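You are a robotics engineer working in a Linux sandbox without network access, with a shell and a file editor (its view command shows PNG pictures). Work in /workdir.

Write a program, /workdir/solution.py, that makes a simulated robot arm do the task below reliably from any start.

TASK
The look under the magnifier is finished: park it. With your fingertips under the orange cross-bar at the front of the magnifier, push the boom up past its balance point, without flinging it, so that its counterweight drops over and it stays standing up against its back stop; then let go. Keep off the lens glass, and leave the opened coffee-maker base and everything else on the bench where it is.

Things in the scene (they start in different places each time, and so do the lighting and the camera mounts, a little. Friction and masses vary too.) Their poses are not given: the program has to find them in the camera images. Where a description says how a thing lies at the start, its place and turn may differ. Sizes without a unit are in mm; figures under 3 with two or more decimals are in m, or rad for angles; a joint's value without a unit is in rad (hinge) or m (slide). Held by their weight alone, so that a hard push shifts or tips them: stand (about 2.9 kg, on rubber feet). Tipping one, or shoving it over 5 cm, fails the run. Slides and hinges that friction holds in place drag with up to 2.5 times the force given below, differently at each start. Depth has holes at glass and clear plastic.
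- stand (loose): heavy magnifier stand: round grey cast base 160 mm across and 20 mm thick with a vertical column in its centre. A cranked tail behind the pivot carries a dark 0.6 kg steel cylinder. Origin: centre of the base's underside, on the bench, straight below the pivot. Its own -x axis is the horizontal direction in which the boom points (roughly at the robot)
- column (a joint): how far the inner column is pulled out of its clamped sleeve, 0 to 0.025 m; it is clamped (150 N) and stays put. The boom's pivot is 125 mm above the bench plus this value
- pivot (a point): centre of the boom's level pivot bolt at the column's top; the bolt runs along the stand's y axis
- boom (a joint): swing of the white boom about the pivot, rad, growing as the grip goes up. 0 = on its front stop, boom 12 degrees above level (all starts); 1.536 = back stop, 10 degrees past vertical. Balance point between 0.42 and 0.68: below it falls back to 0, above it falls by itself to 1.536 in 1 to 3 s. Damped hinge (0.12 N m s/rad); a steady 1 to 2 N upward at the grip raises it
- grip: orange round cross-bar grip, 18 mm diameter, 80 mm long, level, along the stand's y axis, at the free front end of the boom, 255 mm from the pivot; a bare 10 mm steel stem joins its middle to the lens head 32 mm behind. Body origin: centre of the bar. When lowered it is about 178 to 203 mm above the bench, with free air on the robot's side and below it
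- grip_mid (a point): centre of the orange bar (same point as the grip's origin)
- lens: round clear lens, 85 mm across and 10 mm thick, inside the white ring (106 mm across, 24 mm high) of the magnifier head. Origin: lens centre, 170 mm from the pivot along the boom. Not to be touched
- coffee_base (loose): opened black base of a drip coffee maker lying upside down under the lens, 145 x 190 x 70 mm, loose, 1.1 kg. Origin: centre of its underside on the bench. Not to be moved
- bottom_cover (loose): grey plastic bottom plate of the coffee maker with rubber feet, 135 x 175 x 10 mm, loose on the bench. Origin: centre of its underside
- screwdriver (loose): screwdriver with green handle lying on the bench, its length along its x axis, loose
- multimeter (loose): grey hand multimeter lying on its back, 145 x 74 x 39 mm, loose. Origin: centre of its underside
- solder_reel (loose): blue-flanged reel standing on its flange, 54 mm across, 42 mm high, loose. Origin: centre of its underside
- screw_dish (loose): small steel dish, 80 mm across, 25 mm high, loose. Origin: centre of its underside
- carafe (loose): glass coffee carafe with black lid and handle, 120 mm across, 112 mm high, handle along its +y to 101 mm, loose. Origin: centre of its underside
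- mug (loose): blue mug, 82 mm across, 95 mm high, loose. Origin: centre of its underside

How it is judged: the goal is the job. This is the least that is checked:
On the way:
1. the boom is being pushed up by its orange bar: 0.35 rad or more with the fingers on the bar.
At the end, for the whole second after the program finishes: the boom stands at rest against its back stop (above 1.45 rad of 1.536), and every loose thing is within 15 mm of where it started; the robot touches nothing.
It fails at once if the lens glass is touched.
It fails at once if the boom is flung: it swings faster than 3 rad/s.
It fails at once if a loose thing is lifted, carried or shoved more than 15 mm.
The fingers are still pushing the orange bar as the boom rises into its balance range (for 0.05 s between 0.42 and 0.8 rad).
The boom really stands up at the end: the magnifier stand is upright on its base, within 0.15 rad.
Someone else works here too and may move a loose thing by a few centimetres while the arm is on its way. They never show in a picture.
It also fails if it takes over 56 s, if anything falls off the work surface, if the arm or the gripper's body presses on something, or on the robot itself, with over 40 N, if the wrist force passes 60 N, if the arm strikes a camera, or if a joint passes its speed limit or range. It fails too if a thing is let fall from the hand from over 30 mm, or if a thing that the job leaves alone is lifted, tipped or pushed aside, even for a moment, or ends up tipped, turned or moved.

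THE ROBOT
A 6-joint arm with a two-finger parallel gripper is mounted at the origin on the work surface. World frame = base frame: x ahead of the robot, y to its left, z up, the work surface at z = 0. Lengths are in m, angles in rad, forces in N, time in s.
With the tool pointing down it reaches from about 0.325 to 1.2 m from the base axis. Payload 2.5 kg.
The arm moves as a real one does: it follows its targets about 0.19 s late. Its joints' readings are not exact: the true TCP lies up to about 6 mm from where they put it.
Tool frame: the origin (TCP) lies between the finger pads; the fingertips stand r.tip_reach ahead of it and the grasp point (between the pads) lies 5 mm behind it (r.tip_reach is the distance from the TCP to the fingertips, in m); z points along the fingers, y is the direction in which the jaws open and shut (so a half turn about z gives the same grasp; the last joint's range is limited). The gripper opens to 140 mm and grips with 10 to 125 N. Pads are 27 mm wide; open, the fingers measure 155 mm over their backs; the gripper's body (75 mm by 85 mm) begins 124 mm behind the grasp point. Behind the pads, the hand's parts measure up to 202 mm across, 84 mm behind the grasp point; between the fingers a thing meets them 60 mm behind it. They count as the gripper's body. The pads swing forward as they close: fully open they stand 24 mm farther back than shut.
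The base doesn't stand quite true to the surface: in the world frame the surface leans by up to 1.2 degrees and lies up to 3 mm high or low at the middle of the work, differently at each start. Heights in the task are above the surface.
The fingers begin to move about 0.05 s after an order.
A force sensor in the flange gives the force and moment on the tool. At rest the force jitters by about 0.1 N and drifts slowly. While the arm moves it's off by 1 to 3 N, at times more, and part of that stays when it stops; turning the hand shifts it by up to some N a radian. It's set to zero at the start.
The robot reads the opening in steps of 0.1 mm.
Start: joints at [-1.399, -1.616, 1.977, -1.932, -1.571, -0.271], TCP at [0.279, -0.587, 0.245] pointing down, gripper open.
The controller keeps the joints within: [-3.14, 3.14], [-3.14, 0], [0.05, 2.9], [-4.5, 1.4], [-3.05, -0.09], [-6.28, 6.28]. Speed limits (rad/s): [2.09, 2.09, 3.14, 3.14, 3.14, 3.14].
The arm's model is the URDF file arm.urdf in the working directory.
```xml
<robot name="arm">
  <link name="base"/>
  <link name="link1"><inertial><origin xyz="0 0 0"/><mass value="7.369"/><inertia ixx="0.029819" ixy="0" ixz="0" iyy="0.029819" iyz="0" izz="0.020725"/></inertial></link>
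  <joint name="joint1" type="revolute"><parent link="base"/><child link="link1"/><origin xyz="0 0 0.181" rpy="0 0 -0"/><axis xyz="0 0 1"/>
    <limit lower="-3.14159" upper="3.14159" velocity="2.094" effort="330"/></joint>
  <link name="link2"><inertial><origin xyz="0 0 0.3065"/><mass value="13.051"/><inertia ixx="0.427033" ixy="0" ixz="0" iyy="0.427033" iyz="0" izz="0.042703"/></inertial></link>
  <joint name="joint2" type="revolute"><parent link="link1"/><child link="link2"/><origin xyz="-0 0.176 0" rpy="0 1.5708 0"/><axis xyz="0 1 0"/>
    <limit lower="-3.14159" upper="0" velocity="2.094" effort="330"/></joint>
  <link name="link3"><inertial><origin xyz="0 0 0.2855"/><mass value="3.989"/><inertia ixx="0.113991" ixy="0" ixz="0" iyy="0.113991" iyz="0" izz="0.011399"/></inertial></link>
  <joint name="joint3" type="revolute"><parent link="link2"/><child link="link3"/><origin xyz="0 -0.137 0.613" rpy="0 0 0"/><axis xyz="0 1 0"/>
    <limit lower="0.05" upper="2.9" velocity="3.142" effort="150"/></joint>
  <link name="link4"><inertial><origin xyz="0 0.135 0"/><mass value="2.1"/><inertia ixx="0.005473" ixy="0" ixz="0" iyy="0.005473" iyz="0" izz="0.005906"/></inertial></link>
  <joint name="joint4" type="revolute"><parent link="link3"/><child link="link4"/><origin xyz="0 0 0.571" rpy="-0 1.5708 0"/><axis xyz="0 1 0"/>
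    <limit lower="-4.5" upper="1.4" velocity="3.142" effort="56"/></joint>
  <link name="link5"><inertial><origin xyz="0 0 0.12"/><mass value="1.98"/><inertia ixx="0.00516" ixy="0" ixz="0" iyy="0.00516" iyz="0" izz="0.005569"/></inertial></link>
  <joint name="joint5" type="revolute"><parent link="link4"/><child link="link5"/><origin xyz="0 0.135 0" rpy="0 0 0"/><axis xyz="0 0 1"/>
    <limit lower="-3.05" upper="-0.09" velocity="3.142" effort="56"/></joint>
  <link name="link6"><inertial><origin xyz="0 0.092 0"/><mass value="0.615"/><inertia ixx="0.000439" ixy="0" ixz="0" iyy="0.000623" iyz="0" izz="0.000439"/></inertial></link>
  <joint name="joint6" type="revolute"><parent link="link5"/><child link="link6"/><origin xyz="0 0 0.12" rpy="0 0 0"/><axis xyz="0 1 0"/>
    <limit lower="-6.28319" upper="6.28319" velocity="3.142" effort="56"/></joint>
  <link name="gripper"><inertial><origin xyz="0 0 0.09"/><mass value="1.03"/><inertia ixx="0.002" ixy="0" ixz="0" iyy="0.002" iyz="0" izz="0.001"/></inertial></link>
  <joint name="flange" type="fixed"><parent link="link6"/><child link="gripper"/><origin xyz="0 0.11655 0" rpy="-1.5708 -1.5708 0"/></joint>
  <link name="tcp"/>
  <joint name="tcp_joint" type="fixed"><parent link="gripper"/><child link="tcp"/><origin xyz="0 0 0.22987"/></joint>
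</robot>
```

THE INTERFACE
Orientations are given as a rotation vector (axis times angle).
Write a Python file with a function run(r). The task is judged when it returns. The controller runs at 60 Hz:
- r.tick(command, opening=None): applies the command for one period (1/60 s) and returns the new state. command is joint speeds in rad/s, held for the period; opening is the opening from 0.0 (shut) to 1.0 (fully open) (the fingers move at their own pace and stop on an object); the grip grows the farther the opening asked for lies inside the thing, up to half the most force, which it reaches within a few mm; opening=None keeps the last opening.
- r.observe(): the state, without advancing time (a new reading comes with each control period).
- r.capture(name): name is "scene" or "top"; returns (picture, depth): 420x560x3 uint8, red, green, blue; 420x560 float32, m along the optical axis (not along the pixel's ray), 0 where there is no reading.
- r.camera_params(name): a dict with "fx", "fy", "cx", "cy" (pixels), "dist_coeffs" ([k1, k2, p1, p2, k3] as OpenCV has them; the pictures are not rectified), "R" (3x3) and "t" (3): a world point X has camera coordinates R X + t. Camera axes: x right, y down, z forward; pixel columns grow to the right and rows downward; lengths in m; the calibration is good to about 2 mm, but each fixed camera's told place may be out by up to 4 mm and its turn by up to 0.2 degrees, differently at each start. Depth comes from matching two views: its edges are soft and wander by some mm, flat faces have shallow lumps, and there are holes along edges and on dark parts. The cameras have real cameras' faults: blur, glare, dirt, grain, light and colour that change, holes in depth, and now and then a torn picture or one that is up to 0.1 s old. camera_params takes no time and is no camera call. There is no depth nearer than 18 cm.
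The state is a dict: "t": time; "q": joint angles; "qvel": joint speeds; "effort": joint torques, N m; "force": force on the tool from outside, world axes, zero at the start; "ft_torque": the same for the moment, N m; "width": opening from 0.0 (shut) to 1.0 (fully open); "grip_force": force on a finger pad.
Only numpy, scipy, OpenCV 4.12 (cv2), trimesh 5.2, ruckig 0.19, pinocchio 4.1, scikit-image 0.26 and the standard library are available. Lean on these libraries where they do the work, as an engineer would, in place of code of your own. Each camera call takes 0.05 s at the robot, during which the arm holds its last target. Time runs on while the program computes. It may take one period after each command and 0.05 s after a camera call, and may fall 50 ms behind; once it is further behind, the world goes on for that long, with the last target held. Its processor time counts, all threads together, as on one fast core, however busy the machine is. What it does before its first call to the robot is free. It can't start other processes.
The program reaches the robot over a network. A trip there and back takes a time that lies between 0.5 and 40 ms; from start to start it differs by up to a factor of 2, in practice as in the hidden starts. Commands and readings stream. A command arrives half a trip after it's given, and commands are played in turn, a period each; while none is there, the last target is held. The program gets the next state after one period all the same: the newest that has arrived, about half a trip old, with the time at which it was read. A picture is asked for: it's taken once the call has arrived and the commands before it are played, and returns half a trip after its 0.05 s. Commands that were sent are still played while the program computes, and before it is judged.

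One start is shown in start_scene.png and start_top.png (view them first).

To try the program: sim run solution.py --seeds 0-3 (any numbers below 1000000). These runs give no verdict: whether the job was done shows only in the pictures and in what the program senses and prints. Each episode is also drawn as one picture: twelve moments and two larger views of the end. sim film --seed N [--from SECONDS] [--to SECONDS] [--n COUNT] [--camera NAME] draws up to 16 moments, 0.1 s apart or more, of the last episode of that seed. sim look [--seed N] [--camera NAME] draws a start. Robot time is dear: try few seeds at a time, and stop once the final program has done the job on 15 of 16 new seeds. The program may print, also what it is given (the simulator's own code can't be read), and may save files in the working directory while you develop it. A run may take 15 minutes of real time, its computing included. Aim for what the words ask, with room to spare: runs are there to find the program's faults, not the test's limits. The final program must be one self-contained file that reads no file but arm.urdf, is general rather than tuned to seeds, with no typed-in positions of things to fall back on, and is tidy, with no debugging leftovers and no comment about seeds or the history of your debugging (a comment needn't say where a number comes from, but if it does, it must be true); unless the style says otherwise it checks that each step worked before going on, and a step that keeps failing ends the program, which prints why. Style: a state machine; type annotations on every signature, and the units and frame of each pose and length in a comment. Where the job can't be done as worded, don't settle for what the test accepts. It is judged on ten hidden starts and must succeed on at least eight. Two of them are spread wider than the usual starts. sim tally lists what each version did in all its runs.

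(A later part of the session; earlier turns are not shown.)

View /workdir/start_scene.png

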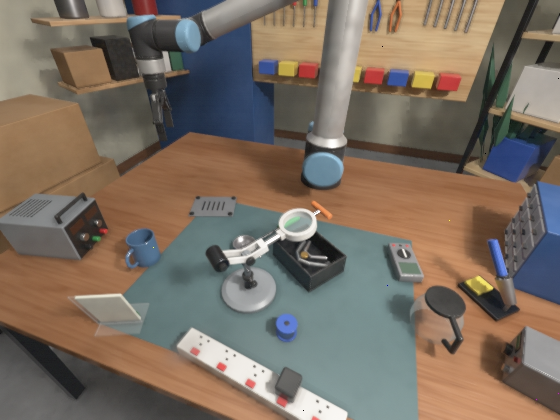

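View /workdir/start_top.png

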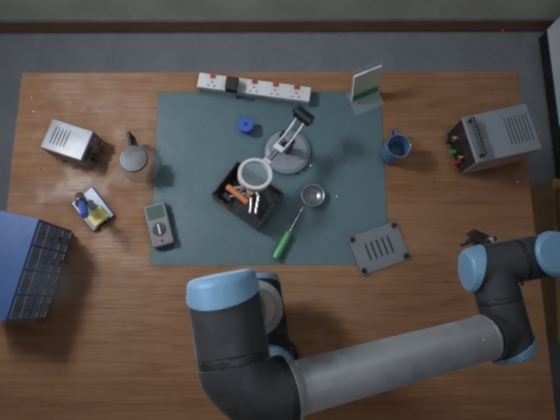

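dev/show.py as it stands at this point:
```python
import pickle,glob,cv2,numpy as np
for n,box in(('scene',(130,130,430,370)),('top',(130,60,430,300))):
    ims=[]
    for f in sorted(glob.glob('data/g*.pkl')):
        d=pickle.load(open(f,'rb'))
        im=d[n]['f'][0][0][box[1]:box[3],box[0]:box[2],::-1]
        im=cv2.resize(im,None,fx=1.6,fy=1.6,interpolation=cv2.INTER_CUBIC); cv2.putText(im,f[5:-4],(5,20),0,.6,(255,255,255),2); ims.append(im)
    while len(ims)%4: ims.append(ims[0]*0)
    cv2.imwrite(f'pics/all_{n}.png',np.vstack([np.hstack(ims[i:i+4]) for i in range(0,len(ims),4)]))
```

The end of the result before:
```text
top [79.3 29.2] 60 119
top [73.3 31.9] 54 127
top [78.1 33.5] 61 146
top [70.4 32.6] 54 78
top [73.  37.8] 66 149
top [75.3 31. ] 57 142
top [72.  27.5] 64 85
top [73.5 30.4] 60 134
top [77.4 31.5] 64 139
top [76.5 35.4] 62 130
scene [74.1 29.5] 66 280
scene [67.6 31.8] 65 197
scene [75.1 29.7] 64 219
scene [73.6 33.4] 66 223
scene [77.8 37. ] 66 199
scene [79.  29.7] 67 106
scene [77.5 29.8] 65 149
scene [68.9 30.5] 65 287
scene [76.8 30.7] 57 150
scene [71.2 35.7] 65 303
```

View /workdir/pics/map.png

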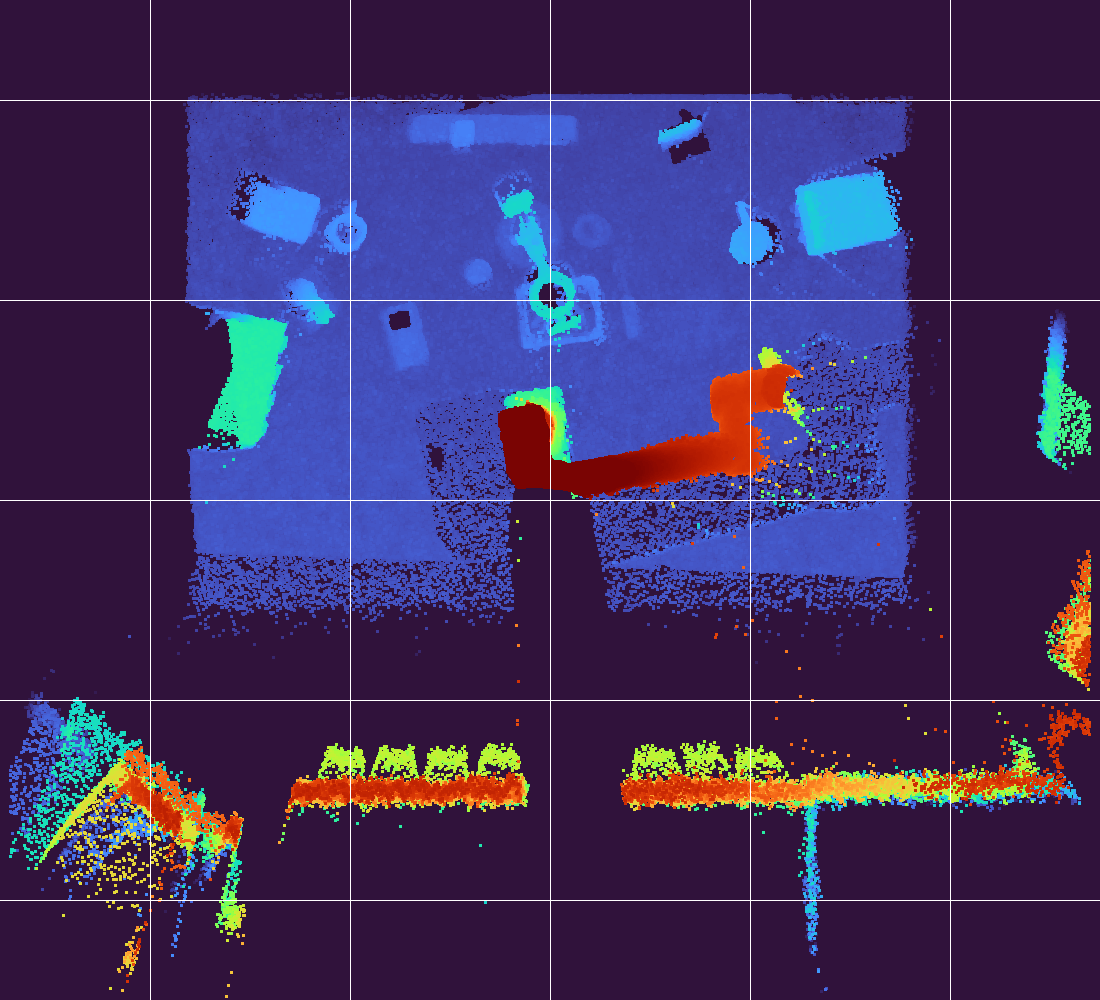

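```bash
cd /workdir; cat > solution.py <<'E'
"""Park a bench magnifier: push its boom up by the orange cross-bar until it tips over.

The magnifier is found by fitting its shape to the depth of both cameras. The shut
fingers, slanted downward, slide under the bar and follow its arc about the pivot.

Units: m, rad, s, N. Frames:
  world  the robot's base frame.
  bench  the world frame tilted and raised so that the bench top is z = 0.
  stand  origin at the boom's pivot, z normal to the bench, the boom points along -x.
  boom   the stand frame turned about y so that the bar lies on its -x axis.
  tool   origin at the TCP, z along the fingers, y along the jaws' travel.
"""
from __future__ import annotations

import itertools
from collections import deque
from dataclasses import dataclass
from enum import Enum, auto
from typing import Any, Callable

import cv2
import numpy as np
import pinocchio as pin
from ruckig import InputParameter, Ruckig, Trajectory
from scipy.interpolate import CubicSpline
from scipy.optimize import least_squares
from scipy.spatial.distance import cdist

Array = np.ndarray

# ---- The magnifier: lengths in m in the boom frame, angles in rad ----
REST_ELEVATION = np.radians(12.0)     # boom above level at boom angle 0
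BACK_STOP = 1.536
PARKED_ANGLE = 1.45
PIVOT_HEIGHTS = (0.125, 0.150)        # above the bench
BAR_REACH, BAR_RADIUS, BAR_HALF_LENGTH = 0.255, 0.009, 0.040
RING_REACH, RING_INNER, RING_OUTER, RING_HALF_HEIGHT = 0.170, 0.0425, 0.053, 0.012
WEIGHT_XZ = np.array([0.066, 0.046])  # counterweight's axis, as seen in the depth pictures
WEIGHT_RADIUS, WEIGHT_HALF_LENGTH = 0.020, 0.031

# ---- The push: lengths in m, angles in rad ----
PAD_HALF_WIDTH = 0.0135
OPENING = 0.02                        # share of the full opening: shut, without squeezing
OVERLAP = 0.025                       # fingertips beyond the line where they touch the bar
UNDER_ANGLE = -0.07                   # boom angle at which the arc starts, clear below the bar
CHECK_ANGLE = 0.20                    # boom angle at which the lift is checked
END_ANGLE = 0.90                      # boom angle well past the highest balance point
END_SLANT = np.radians(18.0)          # fingers against the boom at END_ANGLE; clears the ring
FRONT_GAP = 0.030                     # fingertips in front of the bar while they pass it
HOVER_GAP = 0.035                     # fingertips above the bar while it is looked at again
TRAVEL_HEIGHT = 0.36                  # fingertips above the bench when crossing it
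MOVED = 0.007                         # shift of the bar or pivot that calls for a new plan

# ---- Motion ----
PERIOD = 1.0 / 60.0                   # s
JOINT_SPEED = 1.0                     # rad/s
FAST, SLOW, PUSH = 0.5, 0.07, 0.10    # TCP speeds, m/s; PUSH swings the boom at about 0.4 rad/s
BUMP_FORCE = 9.0                      # N, change of wrist force that ends a careful move
JOINT_LOW = np.array([-3.0, -2.45, 0.2, -4.35, -2.85, -6.0])   # rad, inside the controller's range;
JOINT_HIGH = np.array([3.0, -0.2, 2.82, 1.25, -0.29, 6.0])     # joint 2 keeps the elbow off the wall
MIN_CLEARANCE = 0.02                  # m, between parts of the robot
MIN_WRIST_AHEAD = 0.08                # m, wrist from the shoulder singularity
MAX_RETRIES = 4
LAST_START = 42.0                     # s, latest time at which a new attempt may begin


class StepFailed(Exception):
    """A step did not work; the message says why."""


# ======================================== Arm model ========================================

# Generous capsules round the links: (URDF frame, one end, other end, radius), m in that frame.
CAPSULES = (
    ("base", (0, 0, 0.0), (0, 0, 0.21), 0.095),
    ("link2", (0, -0.13, 0), (0, 0.03, 0), 0.085),
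    ("link2", (0, 0, 0), (0, 0, 0.613), 0.065),
    ("link3", (0, 0, 0), (0, 0, 0.571), 0.050),
    ("link4", (0, -0.03, 0), (0, 0.135, 0), 0.052),
    ("link5", (0, 0, -0.03), (0, 0, 0.12), 0.052),
    ("link6", (0, -0.02, 0), (0, 0.10, 0), 0.052),
    ("tcp", (0, 0, -0.22), (0, 0, -0.13), 0.052),
    ("tcp", (0, -0.04, -0.11), (0, 0.04, -0.11), 0.035),
    ("tcp", (0, 0, -0.09), (0, 0, 0.0), 0.020),
)
RADII = np.array([capsule[3] for capsule in CAPSULES])
APART = [(i, j) for i in (0, 1, 2) for j in range(4, 10)] + [(3, j) for j in (7, 8, 9)]


class Kinematics:
    """Forward and inverse kinematics of the arm, and its distance to itself."""

    def __init__(self) -> None:
        self.model = pin.buildModelFromUrdf("arm.urdf")
        self.data = self.model.createData()
        self.tcp = self.model.getFrameId("tcp")
        self.capsule_frames = [self.model.getFrameId(capsule[0]) for capsule in CAPSULES]
        self.capsule_ends = np.array([capsule[1:3] for capsule in CAPSULES], float)

    def pose(self, q: Array) -> pin.SE3:
        """Tool frame in the world frame (m) at joint angles q (rad)."""
        pin.framesForwardKinematics(self.model, self.data, q)
        return self.data.oMf[self.tcp].copy()

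    def solve(self, goal: pin.SE3, seed: Array) -> Array:
        """Joint angles (rad) near seed that put the tool at goal (world frame, m)."""
        q = seed.copy()
        for _ in range(60):
            error = pin.log6(self.pose(q).actInv(goal)).vector
            if error @ error < 1e-10:
                return q
            jacobian = pin.computeFrameJacobian(self.model, self.data, q, self.tcp)
            step = np.linalg.solve(jacobian.T @ jacobian + 1e-5 * np.eye(6), jacobian.T @ error)
            q += step * min(1.0, 0.3 / np.abs(step).max())
        raise StepFailed("a pose is out of reach")

    def path(self, poses: list[pin.SE3], seed: Array) -> Array:
        """Joint angles (n x 6, rad) along neighbouring tool poses (world frame, m)."""
        rows = []
        for pose in poses:
            seed = self.solve(pose, seed)
            rows.append(seed)
        return np.array(rows)

    def axes(self, q: Array) -> Array:
        """End points of the capsules' axes (capsule x 2 x 3, world frame, m)."""
        self.pose(q)
        frames = [self.data.oMf[frame] for frame in self.capsule_frames]
        return np.array([ends @ frame.rotation.T + frame.translation
                         for frame, ends in zip(frames, self.capsule_ends)])

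    def margin(self, q: Array) -> float:
        """Room (m) left to self-contact, the singularity or a joint limit (1 rad as 0.3 m)."""
        axes = self.axes(q)
        beads = np.linspace(axes[:, 0], axes[:, 1], 12, axis=1)
        clearance = min(cdist(beads[i], beads[j]).min() - RADII[i] - RADII[j] for i, j in APART)
        wrist_ahead = axes[5, 1, :2] @ [np.cos(q[0]), np.sin(q[0])]
        to_limit = min((q - JOINT_LOW).min(), (JOINT_HIGH - q).min())
        return min(clearance - MIN_CLEARANCE, wrist_ahead - MIN_WRIST_AHEAD, 0.3 * to_limit)

    def on_robot(self, q: Array, points: Array) -> Array:
        """Which points (n x 3, world frame, m) lie on the robot."""
        mask = np.zeros(len(points), bool)
        for (a, b), radius in zip(self.axes(q), RADII):
            along = np.clip((points - a) @ (b - a) / ((b - a) @ (b - a)), 0.0, 1.0)
            mask |= np.linalg.norm(points - a - along[:, None] * (b - a), axis=1) < radius + 0.006
        return mask


def straight(start: pin.SE3, end: pin.SE3) -> list[pin.SE3]:
    """Poses on the straight line between two poses of the same frame (m)."""
    turn = pin.log3(start.rotation.T @ end.rotation)
    return [pin.SE3(start.rotation @ pin.exp3(s * turn),
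                    (1 - s) * start.translation + s * end.translation)
            for s in np.linspace(0.0, 1.0, 12)]


def shifted(pose: pin.SE3, offset: Array) -> pin.SE3:
    """The pose moved by offset (m), both in the same frame."""
    return pin.SE3(pose.rotation, pose.translation + offset)


def into(frame: pin.SE3, points: Array) -> Array:
    """Points (n x 3, m) given in the frame's parent, expressed in the frame."""
    return (points - frame.translation) @ frame.rotation


class Arm:
    """Streams smooth joint motions to the robot."""

    def __init__(self, robot: Any, kinematics: Kinematics) -> None:
        self.robot, self.kinematics = robot, kinematics
        self.target = np.array(robot.observe()["q"], float)   # rad, sum of all commands
        self.forces: deque[Array] = deque(maxlen=4)           # N, world axes

    def pose(self) -> pin.SE3:
        """Commanded tool pose (world frame, m)."""
        return self.kinematics.pose(self.target)

    def step(self, q: Array) -> None:
        """Spend one period moving the target to q (rad)."""
        state = self.robot.tick((q - self.target) / PERIOD, OPENING)
        self.target = q.copy()
        self.forces.append(np.asarray(state["force"]))

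    def hold(self, seconds: float) -> None:
        """Stand still."""
        for _ in range(round(seconds / PERIOD)):
            self.step(self.target)

    def follow(self, path: Array, speed: float, careful: bool = False) -> None:
        """Follow joint angles (n x 6, rad) at a TCP speed (m/s); if careful, turn back at a bump."""
        if min(self.kinematics.margin(q) for q in path) < 0.0:
            raise StepFailed("the path comes too near a joint limit or the robot itself")
        self.hold(4 * PERIOD)
        rest_force = np.mean(self.forces, axis=0)
        targets = self._timed(path, speed)
        targets = np.vstack([targets, np.tile(path[-1], (round(0.35 / PERIOD), 1))])
        for index, q in enumerate(targets):
            self.step(q)
            force = np.linalg.norm(np.mean(self.forces, axis=0) - rest_force)
            if careful and force > BUMP_FORCE:
                for back in targets[index::-1]:
                    self.step(back)
                self.hold(0.35)
                raise StepFailed(f"the hand met {force:.0f} N")
        if np.abs(self.robot.observe()["q"] - self.target).max() > 0.03:
            raise StepFailed("the arm did not arrive")

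    def move(self, poses: list[pin.SE3], speed: float, careful: bool = False) -> None:
        """Move the tool through poses (world frame, m) at a TCP speed (m/s)."""
        self.follow(self.kinematics.path(poses, self.target), speed, careful)

    def move_to(self, goal: pin.SE3, speed: float, careful: bool = False) -> None:
        """Move the tool straight to goal (world frame, m) at a TCP speed (m/s)."""
        self.move(straight(self.pose(), goal), speed, careful)

    def _timed(self, path: Array, speed: float) -> Array:
        """One row of joint angles (rad) per period along the path, from rest to rest."""
        places = np.array([self.kinematics.pose(q).translation for q in path])
        leg_time = max(np.linalg.norm(np.diff(places, axis=0), axis=1).max() / speed,
                       np.abs(np.diff(path, axis=0)).max() / JOINT_SPEED)
        rate = 1.0 / max(leg_time * (len(path) - 1), 0.1)     # share of the path per second
        limits, profile = InputParameter(1), Trajectory(1)
        limits.current_position, limits.target_position = [0.0], [1.0]
        limits.max_velocity, limits.max_acceleration = [rate], [3.0 * rate]
        limits.max_jerk = [20.0 * rate]
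        Ruckig(1).calculate(limits, profile)
        times = np.append(np.arange(PERIOD, profile.duration, PERIOD), profile.duration)
        spline = CubicSpline(np.linspace(0.0, 1.0, len(path)), path)
        return spline([profile.at_time(t)[0][0] for t in times])


# ======================================== Perception ========================================

def boom_frame(angle: float) -> pin.SE3:
    """Boom frame in the stand frame at a boom angle (rad)."""
    return pin.SE3(pin.utils.rotate("y", float(REST_ELEVATION + angle)), np.zeros(3))


def corner_distance(a: Array, b: Array) -> Array:
    """Signed distance (m) to a solid from the signed distances to its two kinds of faces."""
    return np.hypot(np.maximum(a, 0), np.maximum(b, 0)) + np.minimum(np.maximum(a, b), 0)


def part_distances(points: Array, weight_xz: Array = WEIGHT_XZ) -> Array:
    """Signed distances (3 x n, m) of points (boom frame, m) to bar, ring and counterweight."""
    x, y, z = points.T
    off_ring = np.abs(np.hypot(x + RING_REACH, y) - (RING_OUTER + RING_INNER) / 2)
    return np.array([
        corner_distance(np.hypot(x + BAR_REACH, z) - BAR_RADIUS, np.abs(y) - BAR_HALF_LENGTH),
        corner_distance(off_ring - (RING_OUTER - RING_INNER) / 2, np.abs(z) - RING_HALF_HEIGHT),
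        corner_distance(np.hypot(x - weight_xz[0], z - weight_xz[1]) - WEIGHT_RADIUS,
                        np.abs(y) - WEIGHT_HALF_LENGTH)])


def fit_bench(points: Array) -> pin.SE3:
    """Bench frame in the world frame, from points (n x 3, world frame, m)."""
    points = points[np.abs(points[:, 2]) < 0.03][::15]
    if len(points) < 200:
        raise StepFailed("the bench is not in sight")
    design = np.column_stack([points[:, :2], np.ones(len(points))])
    plane = least_squares(lambda p: design @ p - points[:, 2], np.zeros(3), lambda p: design,
                          loss="cauchy", f_scale=0.003).x
    return pin.SE3(pin.exp3(np.array([plane[1], -plane[0], 0.0])), np.array([0.0, 0.0, plane[2]]))


def stand_frame(place: Array) -> pin.SE3:
    """Stand frame in the bench frame from (pivot x, y, z in m, heading in rad)."""
    return pin.SE3(pin.utils.rotate("z", float(place[3])), place[:3].copy())


def search_stand(points: Array) -> Array:
    """Rough (pivot x, y, z in m, heading in rad) of the lowered magnifier; all in the bench frame.

    Matches its outline from above, at every heading, with what there is at its height.
    """
    cell, half, corner = 0.006, 34, np.array([0.0, -0.9])     # m, cells, m
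    centre = np.array([-0.085, 0.0, 0.0])                     # template's centre, stand frame, m
    points = points[(points[:, 2] > 0.14) & (points[:, 2] < 0.235)]
    seen = np.histogram2d(*((points[:, :2] - corner) / cell + 0.5).T,
                          bins=[np.arange(201), np.arange(301)])[0] > 0

    along, across = np.mgrid[-half:half + 1, -half:half + 1] * cell
    along += centre[0]
    height = np.where(along < 0, -along * np.tan(REST_ELEVATION), 0.032)
    grid = np.column_stack([along.ravel(), across.ravel(), height.ravel()])
    distance = part_distances(into(boom_frame(0.0), grid)).min(axis=0).reshape(along.shape)
    solid, free = distance < 0.002, (distance > 0.010) & (distance < 0.035)
    template = (solid / solid.sum() - free / free.sum()).astype(np.float32)

    best_score, best = 0.0, None
    for heading in np.radians(np.arange(-120.0, 121.0, 5.0)):
        turn = cv2.getRotationMatrix2D((half, half), np.degrees(heading), 1.0)
        score = cv2.filter2D(seen.astype(np.float32), -1, cv2.warpAffine(template, turn, template.shape),
                             borderType=cv2.BORDER_CONSTANT)
        if score.max() > best_score:
            middle = corner + cell * np.array(np.unravel_index(score.argmax(), score.shape))
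            pivot = middle - centre[0] * np.array([np.cos(heading), np.sin(heading)])
            best_score, best = score.max(), np.array([*pivot, 0.0, heading])
    if best_score < 0.25:
        raise StepFailed("no lowered magnifier in sight")

    local = into(stand_frame(best), points)
    ring = local[np.hypot(local[:, 0] + RING_REACH, local[:, 1]) < RING_OUTER]
    if len(ring) < 30:
        raise StepFailed("the magnifier's ring is not in sight")
    best[2] = np.median(ring[:, 2] + ring[:, 0] * np.tan(REST_ELEVATION)) - RING_HALF_HEIGHT + 0.003
    return best


def fit_stand(points: Array) -> pin.SE3:
    """Stand frame of the lowered magnifier in the bench frame, from points (bench frame, m)."""
    def distances(fit: Array, cloud: Array) -> Array:
        """fit: pivot (m), heading (rad), and how far the counterweight is off WEIGHT_XZ (m)."""
        return part_distances(into(stand_frame(fit) * boom_frame(0.0), cloud), WEIGHT_XZ + fit[4:])

    def residuals(fit: Array, cloud: Array) -> Array:
        return np.append(distances(fit, cloud).min(axis=0), fit[4:])

    fit = np.append(search_stand(points), [0.0, 0.0])
    for gate in (0.016, 0.009):
        points = points[distances(fit, points).min(axis=0) < gate]
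        fit = least_squares(residuals, fit, args=(points,), loss="soft_l1", f_scale=0.003,
                            max_nfev=25).x
    on_bar, on_ring, on_weight = (np.abs(distances(fit, points)) < 0.005).sum(axis=1)
    if on_bar < 10 or on_ring < 60 or on_weight < 20:
        raise StepFailed(f"too little of the magnifier in sight ({on_bar}, {on_ring}, {on_weight} points)")
    if not PIVOT_HEIGHTS[0] - 0.012 < fit[2] < PIVOT_HEIGHTS[1] + 0.012:
        raise StepFailed(f"the pivot seems to be {fit[2]:.3f} m high")
    return stand_frame(fit)


def fit_boom_angle(points: Array) -> float:
    """Boom angle (rad) from points (stand frame, m)."""
    def distances(angle: float, cloud: Array) -> Array:
        return part_distances(into(boom_frame(angle), cloud))[:2].min(axis=0)

    reach = np.hypot(points[:, 0], points[:, 2])
    points = points[(np.abs(points[:, 1]) < RING_OUTER + 0.01) & (points[:, 2] > 0.0)
                    & (reach > RING_REACH - RING_OUTER) & (reach < BAR_REACH + 0.02)]
    angles = np.arange(-0.08, BACK_STOP + 0.1, 0.03)
    votes = [(distances(angle, points) < 0.004).sum() for angle in angles]
    if max(votes) < 50:
        raise StepFailed("the boom is not in sight")
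    rough = angles[np.argmax(votes)]
    points = points[distances(rough, points) < 0.010]
    return float(least_squares(lambda angle: distances(angle[0], points), [rough],
                               loss="soft_l1", f_scale=0.003).x[0])


class Eyes:
    """Measures the magnifier with both depth cameras while the arm stands still."""

    def __init__(self, robot: Any, kinematics: Kinematics) -> None:
        self.robot, self.kinematics = robot, kinematics
        self.params = {name: robot.camera_params(name) for name in ("scene", "top")}
        self.rays = {name: self._rays(params) for name, params in self.params.items()}
        self.bench: pin.SE3 | None = None                     # bench frame in the world frame

    @staticmethod
    def _rays(params: dict[str, Any]) -> Array:
        """Each pixel's ray per m of depth (rows x columns x 3, world axes)."""
        matrix = np.array([[params["fx"], 0, params["cx"]], [0, params["fy"], params["cy"]], [0, 0, 1]])
        pixels = np.dstack(np.meshgrid(np.arange(560.0), np.arange(420.0))).reshape(-1, 1, 2)
        flat = cv2.undistortPoints(pixels, matrix, np.asarray(params["dist_coeffs"]))
        return np.dstack([flat.reshape(420, 560, 2), np.ones((420, 560))]) @ np.asarray(params["R"])

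    def _points(self, frames: int) -> Array:
        """Points (n x 3, world frame, m) in front of the robot and above the bench's clutter."""
        clouds = []
        for _, (name, params) in itertools.product(range(frames), self.params.items()):
            depth = self.robot.capture(name)[1]
            origin = -np.asarray(params["R"]).T @ params["t"]
            clouds.append((origin + self.rays[name] * depth[..., None])[depth > 0])
        points = np.vstack(clouds)
        points = points[(points[:, 0] > 0.15) & (points[:, 0] < 1.2) & (np.abs(points[:, 1]) < 0.8)]
        if self.bench is None:
            self.bench = fit_bench(points)
        points = points[(points[:, 2] > 0.11) & (points[:, 2] < 0.46)]
        return points[~self.kinematics.on_robot(np.asarray(self.robot.observe()["q"]), points)]

    def stand(self) -> pin.SE3:
        """Stand frame of the lowered magnifier in the world frame (m)."""
        points = self._points(frames=2)
        return self.bench * fit_stand(into(self.bench, points))

    def boom_angle(self, stand: pin.SE3) -> float:
        """Boom angle (rad), given the stand frame in the world frame (m)."""
        return fit_boom_angle(into(stand, self._points(frames=1)))


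# ======================================== Planning ========================================

@dataclass(frozen=True)
class Push:
    """The tool poses of one push; all are returned in the world frame (m)."""

    stand: pin.SE3      # stand frame in the world frame
    tip_reach: float    # m, TCP to fingertips
    slant: float        # rad, how much steeper than the boom the fingers point down at first
    skew: float         # rad, fingers turned sideways, to make room for the wrist near the base
    side: float         # +1 or -1: which edge of the pads faces the bar

    def on_arc(self, angle: float) -> pin.SE3:
        """Tool pose with the pads' edges against the bar at a boom angle (rad)."""
        slant = self.slant + (END_SLANT - self.slant) * angle / END_ANGLE
        normal = np.array([np.sin(slant), 0.0, np.cos(slant)])            # boom frame
        fingers = np.cos(self.skew) * np.array([np.cos(slant), np.tan(self.skew), -np.sin(slant)])
        tcp = (np.array([-BAR_REACH, 0.0, 0.0]) - (BAR_RADIUS + PAD_HALF_WIDTH) * normal
               + (OVERLAP / np.cos(self.skew) - self.tip_reach) * fingers)
        axes = np.column_stack([self.side * normal, np.cross(fingers, self.side * normal), fingers])
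        return self.stand * boom_frame(angle) * pin.SE3(axes, tcp)

    def arc(self, start: float, end: float) -> list[pin.SE3]:
        """Tool poses between two boom angles (rad)."""
        return [self.on_arc(angle) for angle in np.linspace(start, end, 12)]

    def tip_from_bar(self, pose: pin.SE3) -> Array:
        """Fingertips of a tool pose (world frame) from the lowered bar (stand axes, m)."""
        tip = self.stand.actInv(pose.act(np.array([0.0, 0.0, self.tip_reach])))
        return tip - boom_frame(0.0).act(np.array([-BAR_REACH, 0.0, 0.0]))

    def clear_of_bar(self, pose: pin.SE3) -> pin.SE3:
        """A tool pose drawn back level until the fingers can pass the lowered bar."""
        excess = self.tip_from_bar(pose)[0] + FRONT_GAP + BAR_RADIUS + PAD_HALF_WIDTH / 2
        return shifted(pose, -max(excess, 0.0) * self.stand.rotation[:, 0])

    def above_bar(self, pose: pin.SE3) -> pin.SE3:
        """A tool pose raised until the fingers are higher than the lowered bar."""
        lack = HOVER_GAP + BAR_RADIUS + PAD_HALF_WIDTH - self.tip_from_bar(pose)[2]
        return shifted(pose, max(lack, 0.0) * self.stand.rotation[:, 2])

    def front(self) -> pin.SE3:
        """Tool pose from which the fingers slide level under the bar."""
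        return self.clear_of_bar(self.on_arc(UNDER_ANGLE))

    def hover(self) -> pin.SE3:
        """Tool pose above front(), where the stand cannot meet the hand however it is moved."""
        return self.above_bar(self.front())

    def overhead(self) -> pin.SE3:
        """Tool pose above hover(), at travel height."""
        hover = self.hover()
        return shifted(hover, np.array([0.0, 0.0, TRAVEL_HEIGHT - hover.translation[2]]))


def plan_push(kinematics: Kinematics, stand: pin.SE3, tip_reach: float,
              q_now: Array) -> tuple[Push, Array]:
    """The flattest, squarest push with room to spare, and its overhead joint angles (rad)."""
    ready = np.array([np.arctan2(stand.translation[1], stand.translation[0]) - 0.5,
                      -1.9, 2.3, -2.4, -np.pi / 2, 0.0])                  # elbow up, facing the stand
    tool_x = kinematics.pose(ready).rotation[:, 0]
    side = 1.0 if tool_x @ (stand.rotation[:, 0] + stand.rotation[:, 2]) > 0 else -1.0
    options = sorted(itertools.product((25, 30, 35, 40), range(-40, 41, 10)),
                     key=lambda option: 2.5 * option[0] + abs(option[1]))  # slant, skew in degrees
    best_margin, best = 0.0, None
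    for slant, skew in options:
        push = Push(stand, tip_reach, np.radians(slant), np.radians(skew), side)
        poses = [push.overhead(), push.hover(), push.front(),
                 *(push.on_arc(angle) for angle in np.linspace(UNDER_ANGLE, END_ANGLE, 4))]
        try:
            path = kinematics.path(poses, ready)
        except StepFailed:
            continue
        margin = min(kinematics.margin(q) for q in path)
        if margin > best_margin:
            best_margin, best = margin, (push, path[0])
        if best_margin > 0.03:
            break
    if best is None:
        raise StepFailed("the arm cannot get under the bar from any direction")
    return best


def shift_between(a: pin.SE3, b: pin.SE3) -> float:
    """How far (m) the bar or the pivot differ between two stand frames (world frame)."""
    bar = boom_frame(0.0).act(np.array([-BAR_REACH, 0.0, 0.0]))
    return max(np.linalg.norm(a.act(point) - b.act(point)) for point in (bar, np.zeros(3)))


# ======================================== State machine ========================================

class State(Enum):
    LOCATE = auto()
    APPROACH = auto()
    REACH_UNDER = auto()
    LIFT = auto()
    TIP_OVER = auto()
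    LET_GO = auto()
    VERIFY = auto()
    BACK_OUT = auto()
    DONE = auto()


class Parking:
    """The job. Each handler does one step, checks it, and returns the next state."""

    def __init__(self, robot: Any) -> None:
        self.robot = robot
        self.kinematics = Kinematics()
        self.arm = Arm(robot, self.kinematics)
        self.eyes = Eyes(robot, self.kinematics)
        self.push: Push | None = None
        self.overhead_q: Array | None = None      # rad
        self.arc_angle: float | None = None       # rad, where on the arc the hand is, if it is

    def run(self) -> None:
        """Step through the states until the boom is parked or a step keeps failing."""
        steps: dict[State, tuple[Callable[[], State], State]] = {   # handler, state after a failure
            State.LOCATE: (self.locate, State.LOCATE),
            State.APPROACH: (self.approach, State.LOCATE),
            State.REACH_UNDER: (self.reach_under, State.BACK_OUT),
            State.LIFT: (self.lift, State.BACK_OUT),
            State.TIP_OVER: (self.tip_over, State.BACK_OUT),
            State.LET_GO: (self.let_go, State.LET_GO),
            State.VERIFY: (self.verify, State.VERIFY),
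            State.BACK_OUT: (self.back_out, State.BACK_OUT),
        }
        state, failures = State.LOCATE, dict.fromkeys(State, 0)
        while state is not State.DONE:
            handler, fallback = steps[state]
            if state is State.LOCATE and self.now() > LAST_START:
                print("Giving up: no time left for another attempt.")
                return
            try:
                state = handler()
            except StepFailed as reason:
                print(f"{self.now():.1f} s: {state.name} failed: {reason}.")
                failures[state] += 1
                if failures[state] > MAX_RETRIES:
                    print(f"Giving up: {state.name} keeps failing.")
                    return
                state = fallback

    def now(self) -> float:
        """Time (s) since the start."""
        return self.robot.observe()["t"]

    def locate(self) -> State:
        """Find the magnifier and plan the push."""
        self.push, self.overhead_q = plan_push(self.kinematics, self.eyes.stand(),
                                               self.robot.tip_reach, self.arm.target)
        return State.APPROACH

    def approach(self) -> State:
        """Cross the bench at travel height, shutting the fingers, and hover before the bar."""
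        here, hover = self.arm.pose(), self.push.hover()
        near = np.linalg.norm(here.translation - hover.translation) < 0.10
        if not near:
            self.arm.move_to(shifted(here, np.array([0.0, 0.0, TRAVEL_HEIGHT - here.translation[2]])), FAST)
            crossing = np.linspace(self.arm.target, self.overhead_q, 20)
            if min(self.push.tip_from_bar(self.kinematics.pose(q))[2] for q in crossing) < HOVER_GAP:
                raise StepFailed("the way across the bench dips too low")
            self.arm.follow(crossing, FAST)
        self.arm.move_to(hover, FAST / 3)
        if self.robot.observe()["width"] > OPENING + 0.03:
            raise StepFailed("the fingers did not shut")
        self.confirm_stand()
        return State.REACH_UNDER

    def confirm_stand(self) -> None:
        """Look again and keep the push on the stand; fail if it has been moved."""
        stand = self.eyes.stand()
        shift = shift_between(stand, self.push.stand)
        self.push = replace(self.push, stand=stand)
        if shift > MOVED:
            raise StepFailed(f"the stand has moved by {1000 * shift:.0f} mm")

    def reach_under(self) -> State:
        """Go down in front of the bar and slide the fingertips under it."""
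        self.arm.move_to(self.push.front(), SLOW, careful=True)
        self.confirm_stand()
        self.arm.move_to(self.push.on_arc(UNDER_ANGLE), SLOW, careful=True)
        self.confirm_stand()
        self.arm.move_to(self.push.on_arc(UNDER_ANGLE), SLOW, careful=True)
        self.arc_angle = UNDER_ANGLE
        return State.LIFT

    def swing_to(self, angle: float, speed: float) -> None:
        """Move the hand along the bar's arc to a boom angle (rad) at a TCP speed (m/s)."""
        self.arm.move(self.push.arc(self.arc_angle, angle), speed, careful=True)
        self.arc_angle = angle

    def lift(self) -> State:
        """Raise the boom a little and see that it rides on the fingers."""
        self.swing_to(CHECK_ANGLE, SLOW)
        angle = self.eyes.boom_angle(self.push.stand)
        if abs(angle - CHECK_ANGLE) > 0.10:
            raise StepFailed(f"the boom is at {angle:.2f} rad, not on the fingertips")
        return State.TIP_OVER

    def tip_over(self) -> State:
        """Push through the balance range and wait, ready to catch it, until the boom stands."""
        self.swing_to(END_ANGLE, PUSH)
        deadline = self.now() + 4.0
        while (angle := self.eyes.boom_angle(self.push.stand)) < END_ANGLE + 0.3:
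            if self.now() > deadline:
                raise StepFailed(f"the boom stays at {angle:.2f} rad")
            self.arm.hold(0.2)
        return State.LET_GO

    def let_go(self) -> State:
        """Draw the hand back from the boom."""
        offset = self.push.stand.rotation @ np.array([-0.05, 0.0, 0.05])
        self.arm.move_to(shifted(self.push.on_arc(END_ANGLE), offset), FAST / 3)
        return State.VERIFY

    def verify(self) -> State:
        """See that the boom rests against its back stop."""
        first = self.eyes.boom_angle(self.push.stand)
        self.arm.hold(0.7)
        second = self.eyes.boom_angle(self.push.stand)
        if min(first, second) < PARKED_ANGLE or abs(second - first) > 0.03:
            raise StepFailed(f"the boom is not at rest on its stop ({first:.2f}, then {second:.2f} rad)")
        print(f"{self.now():.1f} s: parked; the boom stands at {second:.2f} rad.")
        return State.DONE

    def back_out(self) -> State:
        """Lower the boom if it is on the fingers, and take the hand back above the bar."""
        if self.arc_angle is not None and self.arc_angle > UNDER_ANGLE:
            self.swing_to(UNDER_ANGLE, SLOW)
        self.arc_angle = None
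        self.arm.move_to(self.push.clear_of_bar(self.arm.pose()), SLOW, careful=True)
        self.arm.move_to(self.push.above_bar(self.arm.pose()), SLOW, careful=True)
        return State.LOCATE


def run(r: Any) -> None:
    """Entry point: park the magnifier with robot r."""
    Parking(r).run()
E
sed -i 's/from dataclasses import dataclass/from dataclasses import dataclass, replace/' solution.py
cat > dev/off.py <<'E'
import sys,pickle,glob,time,numpy as np
sys.path.insert(0,'.')
import solution as S, pinocchio as pin
class R:
    tip_reach=.014
    def __init__(s,d,blind=None):s.d=d;s.i={'top':0,'scene':0};s.blind=blind
    def camera_params(s,n):return s.d[n]['p']
    def observe(s):return s.d['obs']
    def capture(s,n):
        s.i[n]+=1;a,b=s.d[n]['f'][s.i[n]%4];return a,b*(n!=s.blind)
K=S.Kinematics();bar=S.boom_frame(0).act(np.array([-.255,0,0]))
np.set_printoptions(suppress=True,precision=1,linewidth=200)
for f in sorted(glob.glob('data/g*.pkl')):
    d=pickle.load(open(f,'rb'));E=S.Eyes(R(d),K);t=time.process_time();st=E.stand();t=time.process_time()-t
    o=[E.stand()]+[S.Eyes(R(d,b),K).stand() for b in('top','scene')]
    t2=time.process_time();p,q=S.plan_push(K,st,.014,d['obs']['q']);t2=time.process_time()-t2
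    print(f[5:],st.act(bar)*1000,'h %.3f'%E.bench.actInv(st.translation)[2],*[(st.actInv(x.act(bar))-bar)*1000 for x in o],'shift',[round(S.shift_between(st,x)*1000) for x in o],'ang %.3f t %.2f %.2f'%(E.boom_angle(st),t,t2),np.degrees([p.slant,p.skew]),p.side,q)
E
OMP_NUM_THREADS=1 python3 dev/off.py
```

```text
g0.pkl [434.  -37.2 185.6] h 0.132 [-0.   0.6  0.7] [ 8.  -2.8 -0.6] [-0.4  8.7 -2. ] shift [1, 9, 9] ang -0.001 t 6.83 0.06 [25. 40.] 1.0 [-1.3 -2.   2.2 -0.8 -1.  -2.4]
g09399.pkl [460.2 -28.5 193.7] h 0.139 [0.4 2.5 1.5] [-3.8 -5.1  0. ] [0.3 2.4 0.3] shift [3, 6, 2] ang 0.003 t 2.11 0.17 [40. 40.] 1.0 [-1.4 -2.3  2.3 -0.9 -0.9 -1.8]
g1.pkl [460.6  83.2 205. ] h 0.144 [0.6 5.1 0. ] [-2.4 -1.6  0.6] [ 0.3  0.3 -0.5] shift [5, 3, 3] ang 0.001 t 2.38 0.03 [35.  0.] 1.0 [ 0.4 -2.2  2.4 -2.3 -2.2  0.9]
g15151.pkl [448.4  32.1 199.1] h 0.147 [ 0.  -0.7 -1. ] [ 6.7 -2.6 -3.3] [-0.1 -1.5  0.5] shift [1, 8, 2] ang 0.007 t 0.89 0.11 [40. 40.] 1.0 [-1.2 -2.3  2.3 -0.9 -0.9 -1.9]
g22938.pkl [472.1  60.8 202.2] h 0.147 [-0.2  0.3  2.6] [ 4.8 -1.1 -6.4] [ 0.  -0.6  0.9] shift [3, 8, 3] ang 0.010 t 0.69 0.10 [ 40. -30.] 1.0 [ 0.3 -2.1  2.4 -2.2 -2.4  0.6]
g26617.pkl [457.  -26.8 195.7] h 0.141 [-0.4  2.1  1.1] [-4.1 -2.7 -7. ] [-1.4 -9.6  0.4] shift [2, 9, 10] ang 0.002 t 1.69 0.05 [ 35. -10.] 1.0 [ 0.2 -2.1  2.3 -2.1 -2.3  1.1]
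g39339.pkl [463.9 -36.8 206.2] h 0.149 [-0.4 -1.1  0.4] [ 8.6  1.8 -1.2] [-1.8 -0.2 -0.6] shift [1, 9, 2] ang 0.001 t 0.84 0.13 [40. 40.] 1.0 [-1.4 -2.3  2.3 -0.9 -0.9 -1.8]
g44439.pkl [466.6  13.9 199.7] h 0.140 [-1.1  2.6 -0. ] [ 3.  -2.8  1.1] [-3.  -2.5 -2.9] shift [3, 4, 5] ang -0.000 t 0.95 0.10 [40. 40.] 1.0 [-1.3 -2.3  2.3 -0.9 -0.8 -1.8]
g75939.pkl [528.1 107.3 182.4] h 0.127 [ 0.7 -0.8 -0.1] [6.2 2.8 1. ] [-1.8  1.4 -5.5] shift [1, 7, 7] ang 0.002 t 0.68 0.00 [25.  0.] 1.0 [ 0.4 -2.   2.5 -2.6 -2.4  0.8]
g95078.pkl [394.9 217.1 191.6] h 0.131 [0.7 2.7 0.1] [0.9 1.5 0.6] [-0.7 -2.5 -1.1] shift [3, 2, 3] ang 0.001 t 1.13 0.05 [ 35. -20.] 1.0 [ 0.8 -2.1  2.4 -2.1 -2.4  1. ]
```

```bash
cd /workdir; cat > dev/off2.py <<'E'
exec(open('dev/off.py').read().split('for f in')[0])
import cv2,cProfile,pstats
ims=[]
for f in sorted(glob.glob('data/g*.pkl')):
    d=pickle.load(open(f,'rb'));E=S.Eyes(R(d),K);st=E.stand()
    im=np.zeros((200,640,3),np.uint8)
    g=np.mgrid[:200,:640]; 
    for b,c in(('top',(0,255,0)),('scene',(0,80,255))):
        E=S.Eyes(R(d,b),K);P=S.into(st*S.boom_frame(0),E._points(2));P=P[(abs(P[:,1])<.062)&(P[:,0]>-.28)&(P[:,0]<.11)&(P[:,2]>-.03)]
        im[(100+P[:,1]*1600).astype(int),(450+P[:,0]*1600).astype(int)]=c
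    cv2.circle(im,(450-272,100),85,(255,255,255));cv2.circle(im,(450-272,100),68,(255,255,255));cv2.rectangle(im,(450-422,36),(450-394,164),(255,255,255));cv2.rectangle(im,(450+74,50),(450+138,150),(255,255,255))
    cv2.putText(im,f[5:-4],(300,20),0,.6,(255,255,255));ims.append(im)
cv2.imwrite('pics/fit.png',np.vstack([np.hstack(ims[i:i+2]) for i in range(0,10,2)]))
E=S.Eyes(R(d),K);cProfile.run('E.stand()','/tmp/p');pstats.Stats('/tmp/p').sort_stats('cumtime').print_stats(14)
from scipy.spatial.distance import cdist
def parts(q):
    ax=K.axes(q);b=np.linspace(ax[:,0],ax[:,1],12,axis=1)
    c=min((cdist(b[i],b[j]).min()-S.RADII[i]-S.RADII[j],i,j) for i,j in S.APART)
    return 'clr %.3f %d-%d ahead %.3f q %s'%(*c,ax[5,1,:2]@[np.cos(q[0]),np.sin(q[0])],np.array2string(q,precision=2))
st=pin.SE3(np.eye(3),np.array([.45+.249,0,.135]))
for sl in(25,35,45):
  for sk in(-40,-30,-20,0,20,30,40):
    p=S.Push(st,.014,np.radians(sl),np.radians(sk),1.)
    try:
        Q=K.path([p.on_arc(.5),p.on_arc(-.07),p.front(),p.hover(),p.overhead()],np.array([-.5,-1.9,2.3,-2.4,-1.57,0]));print(sl,sk,parts(Q[2]),'|',parts(Q[4]))
    except S.StepFailed:print(sl,sk,'x')
E
OMP_NUM_THREADS=1 python3 dev/off2.py
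```

View /workdir/pics/fit.png

```text
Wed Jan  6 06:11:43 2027    /tmp/p

         16377 function calls (16354 primitive calls) in 1.003 seconds

   Ordered by: cumulative time
   List reduced from 236 to 14 due to restriction <14>

   ncalls  tottime  percall  cumtime  percall filename:lineno(function)
        1    0.001    0.001    1.003    1.003 {built-in method builtins.exec}
        1    0.000    0.000    1.002    1.002 <string>:1(<module>)
        1    0.000    0.000    1.002    1.002 /workdir/solution.py:383(stand)
        1    0.000    0.000    0.541    0.541 /workdir/solution.py:312(fit_stand)
        1    0.004    0.004    0.461    0.461 /workdir/solution.py:273(search_stand)
        1    0.402    0.402    0.460    0.460 /workdir/solution.py:369(_points)
       49    0.444    0.009    0.444    0.009 {filter2D}
      164    0.001    0.000    0.052    0.000 /workdir/solution.py:314(distances)


25 -40 clr -0.023 1-5 ahead 0.210 q [ 0.19 -1.28  2.93 -4.09 -2.42  0.16] | clr 0.049 3-7 ahead 0.210 q [ 0.19 -2.24  2.69 -2.89 -2.42  0.16]
25 -30 clr -0.084 1-5 ahead 0.134 q [-0.06 -1.31  3.04 -4.3  -2.04 -0.04] | clr 0.079 0-4 ahead 0.134 q [-0.06 -2.49  2.72 -2.8  -2.04 -0.04]
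25 -20 x
25 0 x
25 20 x
25 30 clr -0.048 1-7 ahead 0.134 q [-1.77 -2.5   2.75 -0.89 -0.92 -2.39] | clr 0.109 2-8 ahead 0.134 q [-1.77 -2.53  2.37 -0.49 -0.92 -2.39]
25 40 clr -0.016 1-8 ahead 0.210 q [-1.57 -2.16  2.71 -1.13 -0.88 -2.34] | clr 0.126 2-8 ahead 0.210 q [-1.57 -2.34  2.37 -0.61 -0.88 -2.34]
35 -40 clr -0.004 1-5 ahead 0.238 q [ 0.16 -1.65  2.88 -3.48 -2.38  0.17] | clr 0.053 3-7 ahead 0.238 q [ 0.16 -2.28  2.59 -2.57 -2.38  0.17]
35 -30 clr -0.042 1-5 ahead 0.173 q [-0.05 -1.89  2.94 -3.43 -2.06 -0.04] | clr 0.078 3-7 ahead 0.173 q [-0.05 -2.45  2.61 -2.54 -2.06 -0.04]
35 -20 clr -0.072 0-4 ahead 0.094 q [-0.46 -2.5   2.98 -2.91 -1.58 -0.32] | clr 0.118 3-7 ahead 0.094 q [-0.46 -2.7   2.61 -2.33 -1.58 -0.32]
35 0 x
35 20 clr -0.026 1-7 ahead 0.094 q [-1.69 -2.79  2.71 -0.92 -0.89 -2.04] | clr 0.147 1-7 ahead 0.094 q [-1.69 -2.67  2.33 -0.66 -0.89 -2.04]
35 30 clr -0.003 1-7 ahead 0.173 q [-1.53 -2.46  2.7  -1.15 -0.88 -2.01] | clr 0.150 1-7 ahead 0.173 q [-1.53 -2.49  2.33 -0.75 -0.88 -2.01]
35 40 clr 0.014 1-8 ahead 0.238 q [-1.43 -2.18  2.67 -1.25 -0.88 -2.03] | clr 0.157 1-7 ahead 0.238 q [-1.43 -2.32  2.32 -0.76 -0.88 -2.03]
45 -40 clr 0.042 1-5 ahead 0.273 q [ 0.14 -1.84  2.79 -3.03 -2.34  0.16] | clr 0.055 3-7 ahead 0.273 q [ 0.14 -2.25  2.49 -2.31 -2.34  0.16]
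45 -30 clr 0.019 0-4 ahead 0.219 q [-0.04 -2.05  2.83 -2.98 -2.07 -0.03] | clr 0.077 3-7 ahead 0.219 q [-0.04 -2.38  2.5  -2.31 -2.07 -0.03]
45 -20 clr 0.001 0-4 ahead 0.164 q [-0.32 -2.34  2.86 -2.76 -1.73 -0.26] | clr 0.106 3-7 ahead 0.164 q [-0.32 -2.53  2.5  -2.22 -1.73 -0.26]
45 0 clr 0.039 0-4 ahead 0.094 q [-1.08 -2.86  2.78 -1.81 -1.04 -0.99] | clr 0.155 3-7 ahead 0.094 q [-1.08 -2.73  2.41 -1.57 -1.04 -0.99]
45 20 clr 0.032 1-8 ahead 0.164 q [-1.31 -2.58  2.69 -1.43 -0.92 -1.51] | clr 0.161 3-7 ahead 0.164 q [-1.31 -2.55  2.31 -1.09 -0.92 -1.51]
45 30 clr 0.040 1-8 ahead 0.219 q [-1.31 -2.36  2.66 -1.41 -0.92 -1.63] | clr 0.161 3-7 ahead 0.219 q [-1.31 -2.41  2.29 -0.99 -0.92 -1.63]
45 40 clr 0.052 1-8 ahead 0.273 q [-1.28 -2.14  2.61 -1.38 -0.92 -1.73] | clr 0.161 3-7 ahead 0.273 q [-1.28 -2.27  2.27 -0.91 -0.92 -1.73]
```

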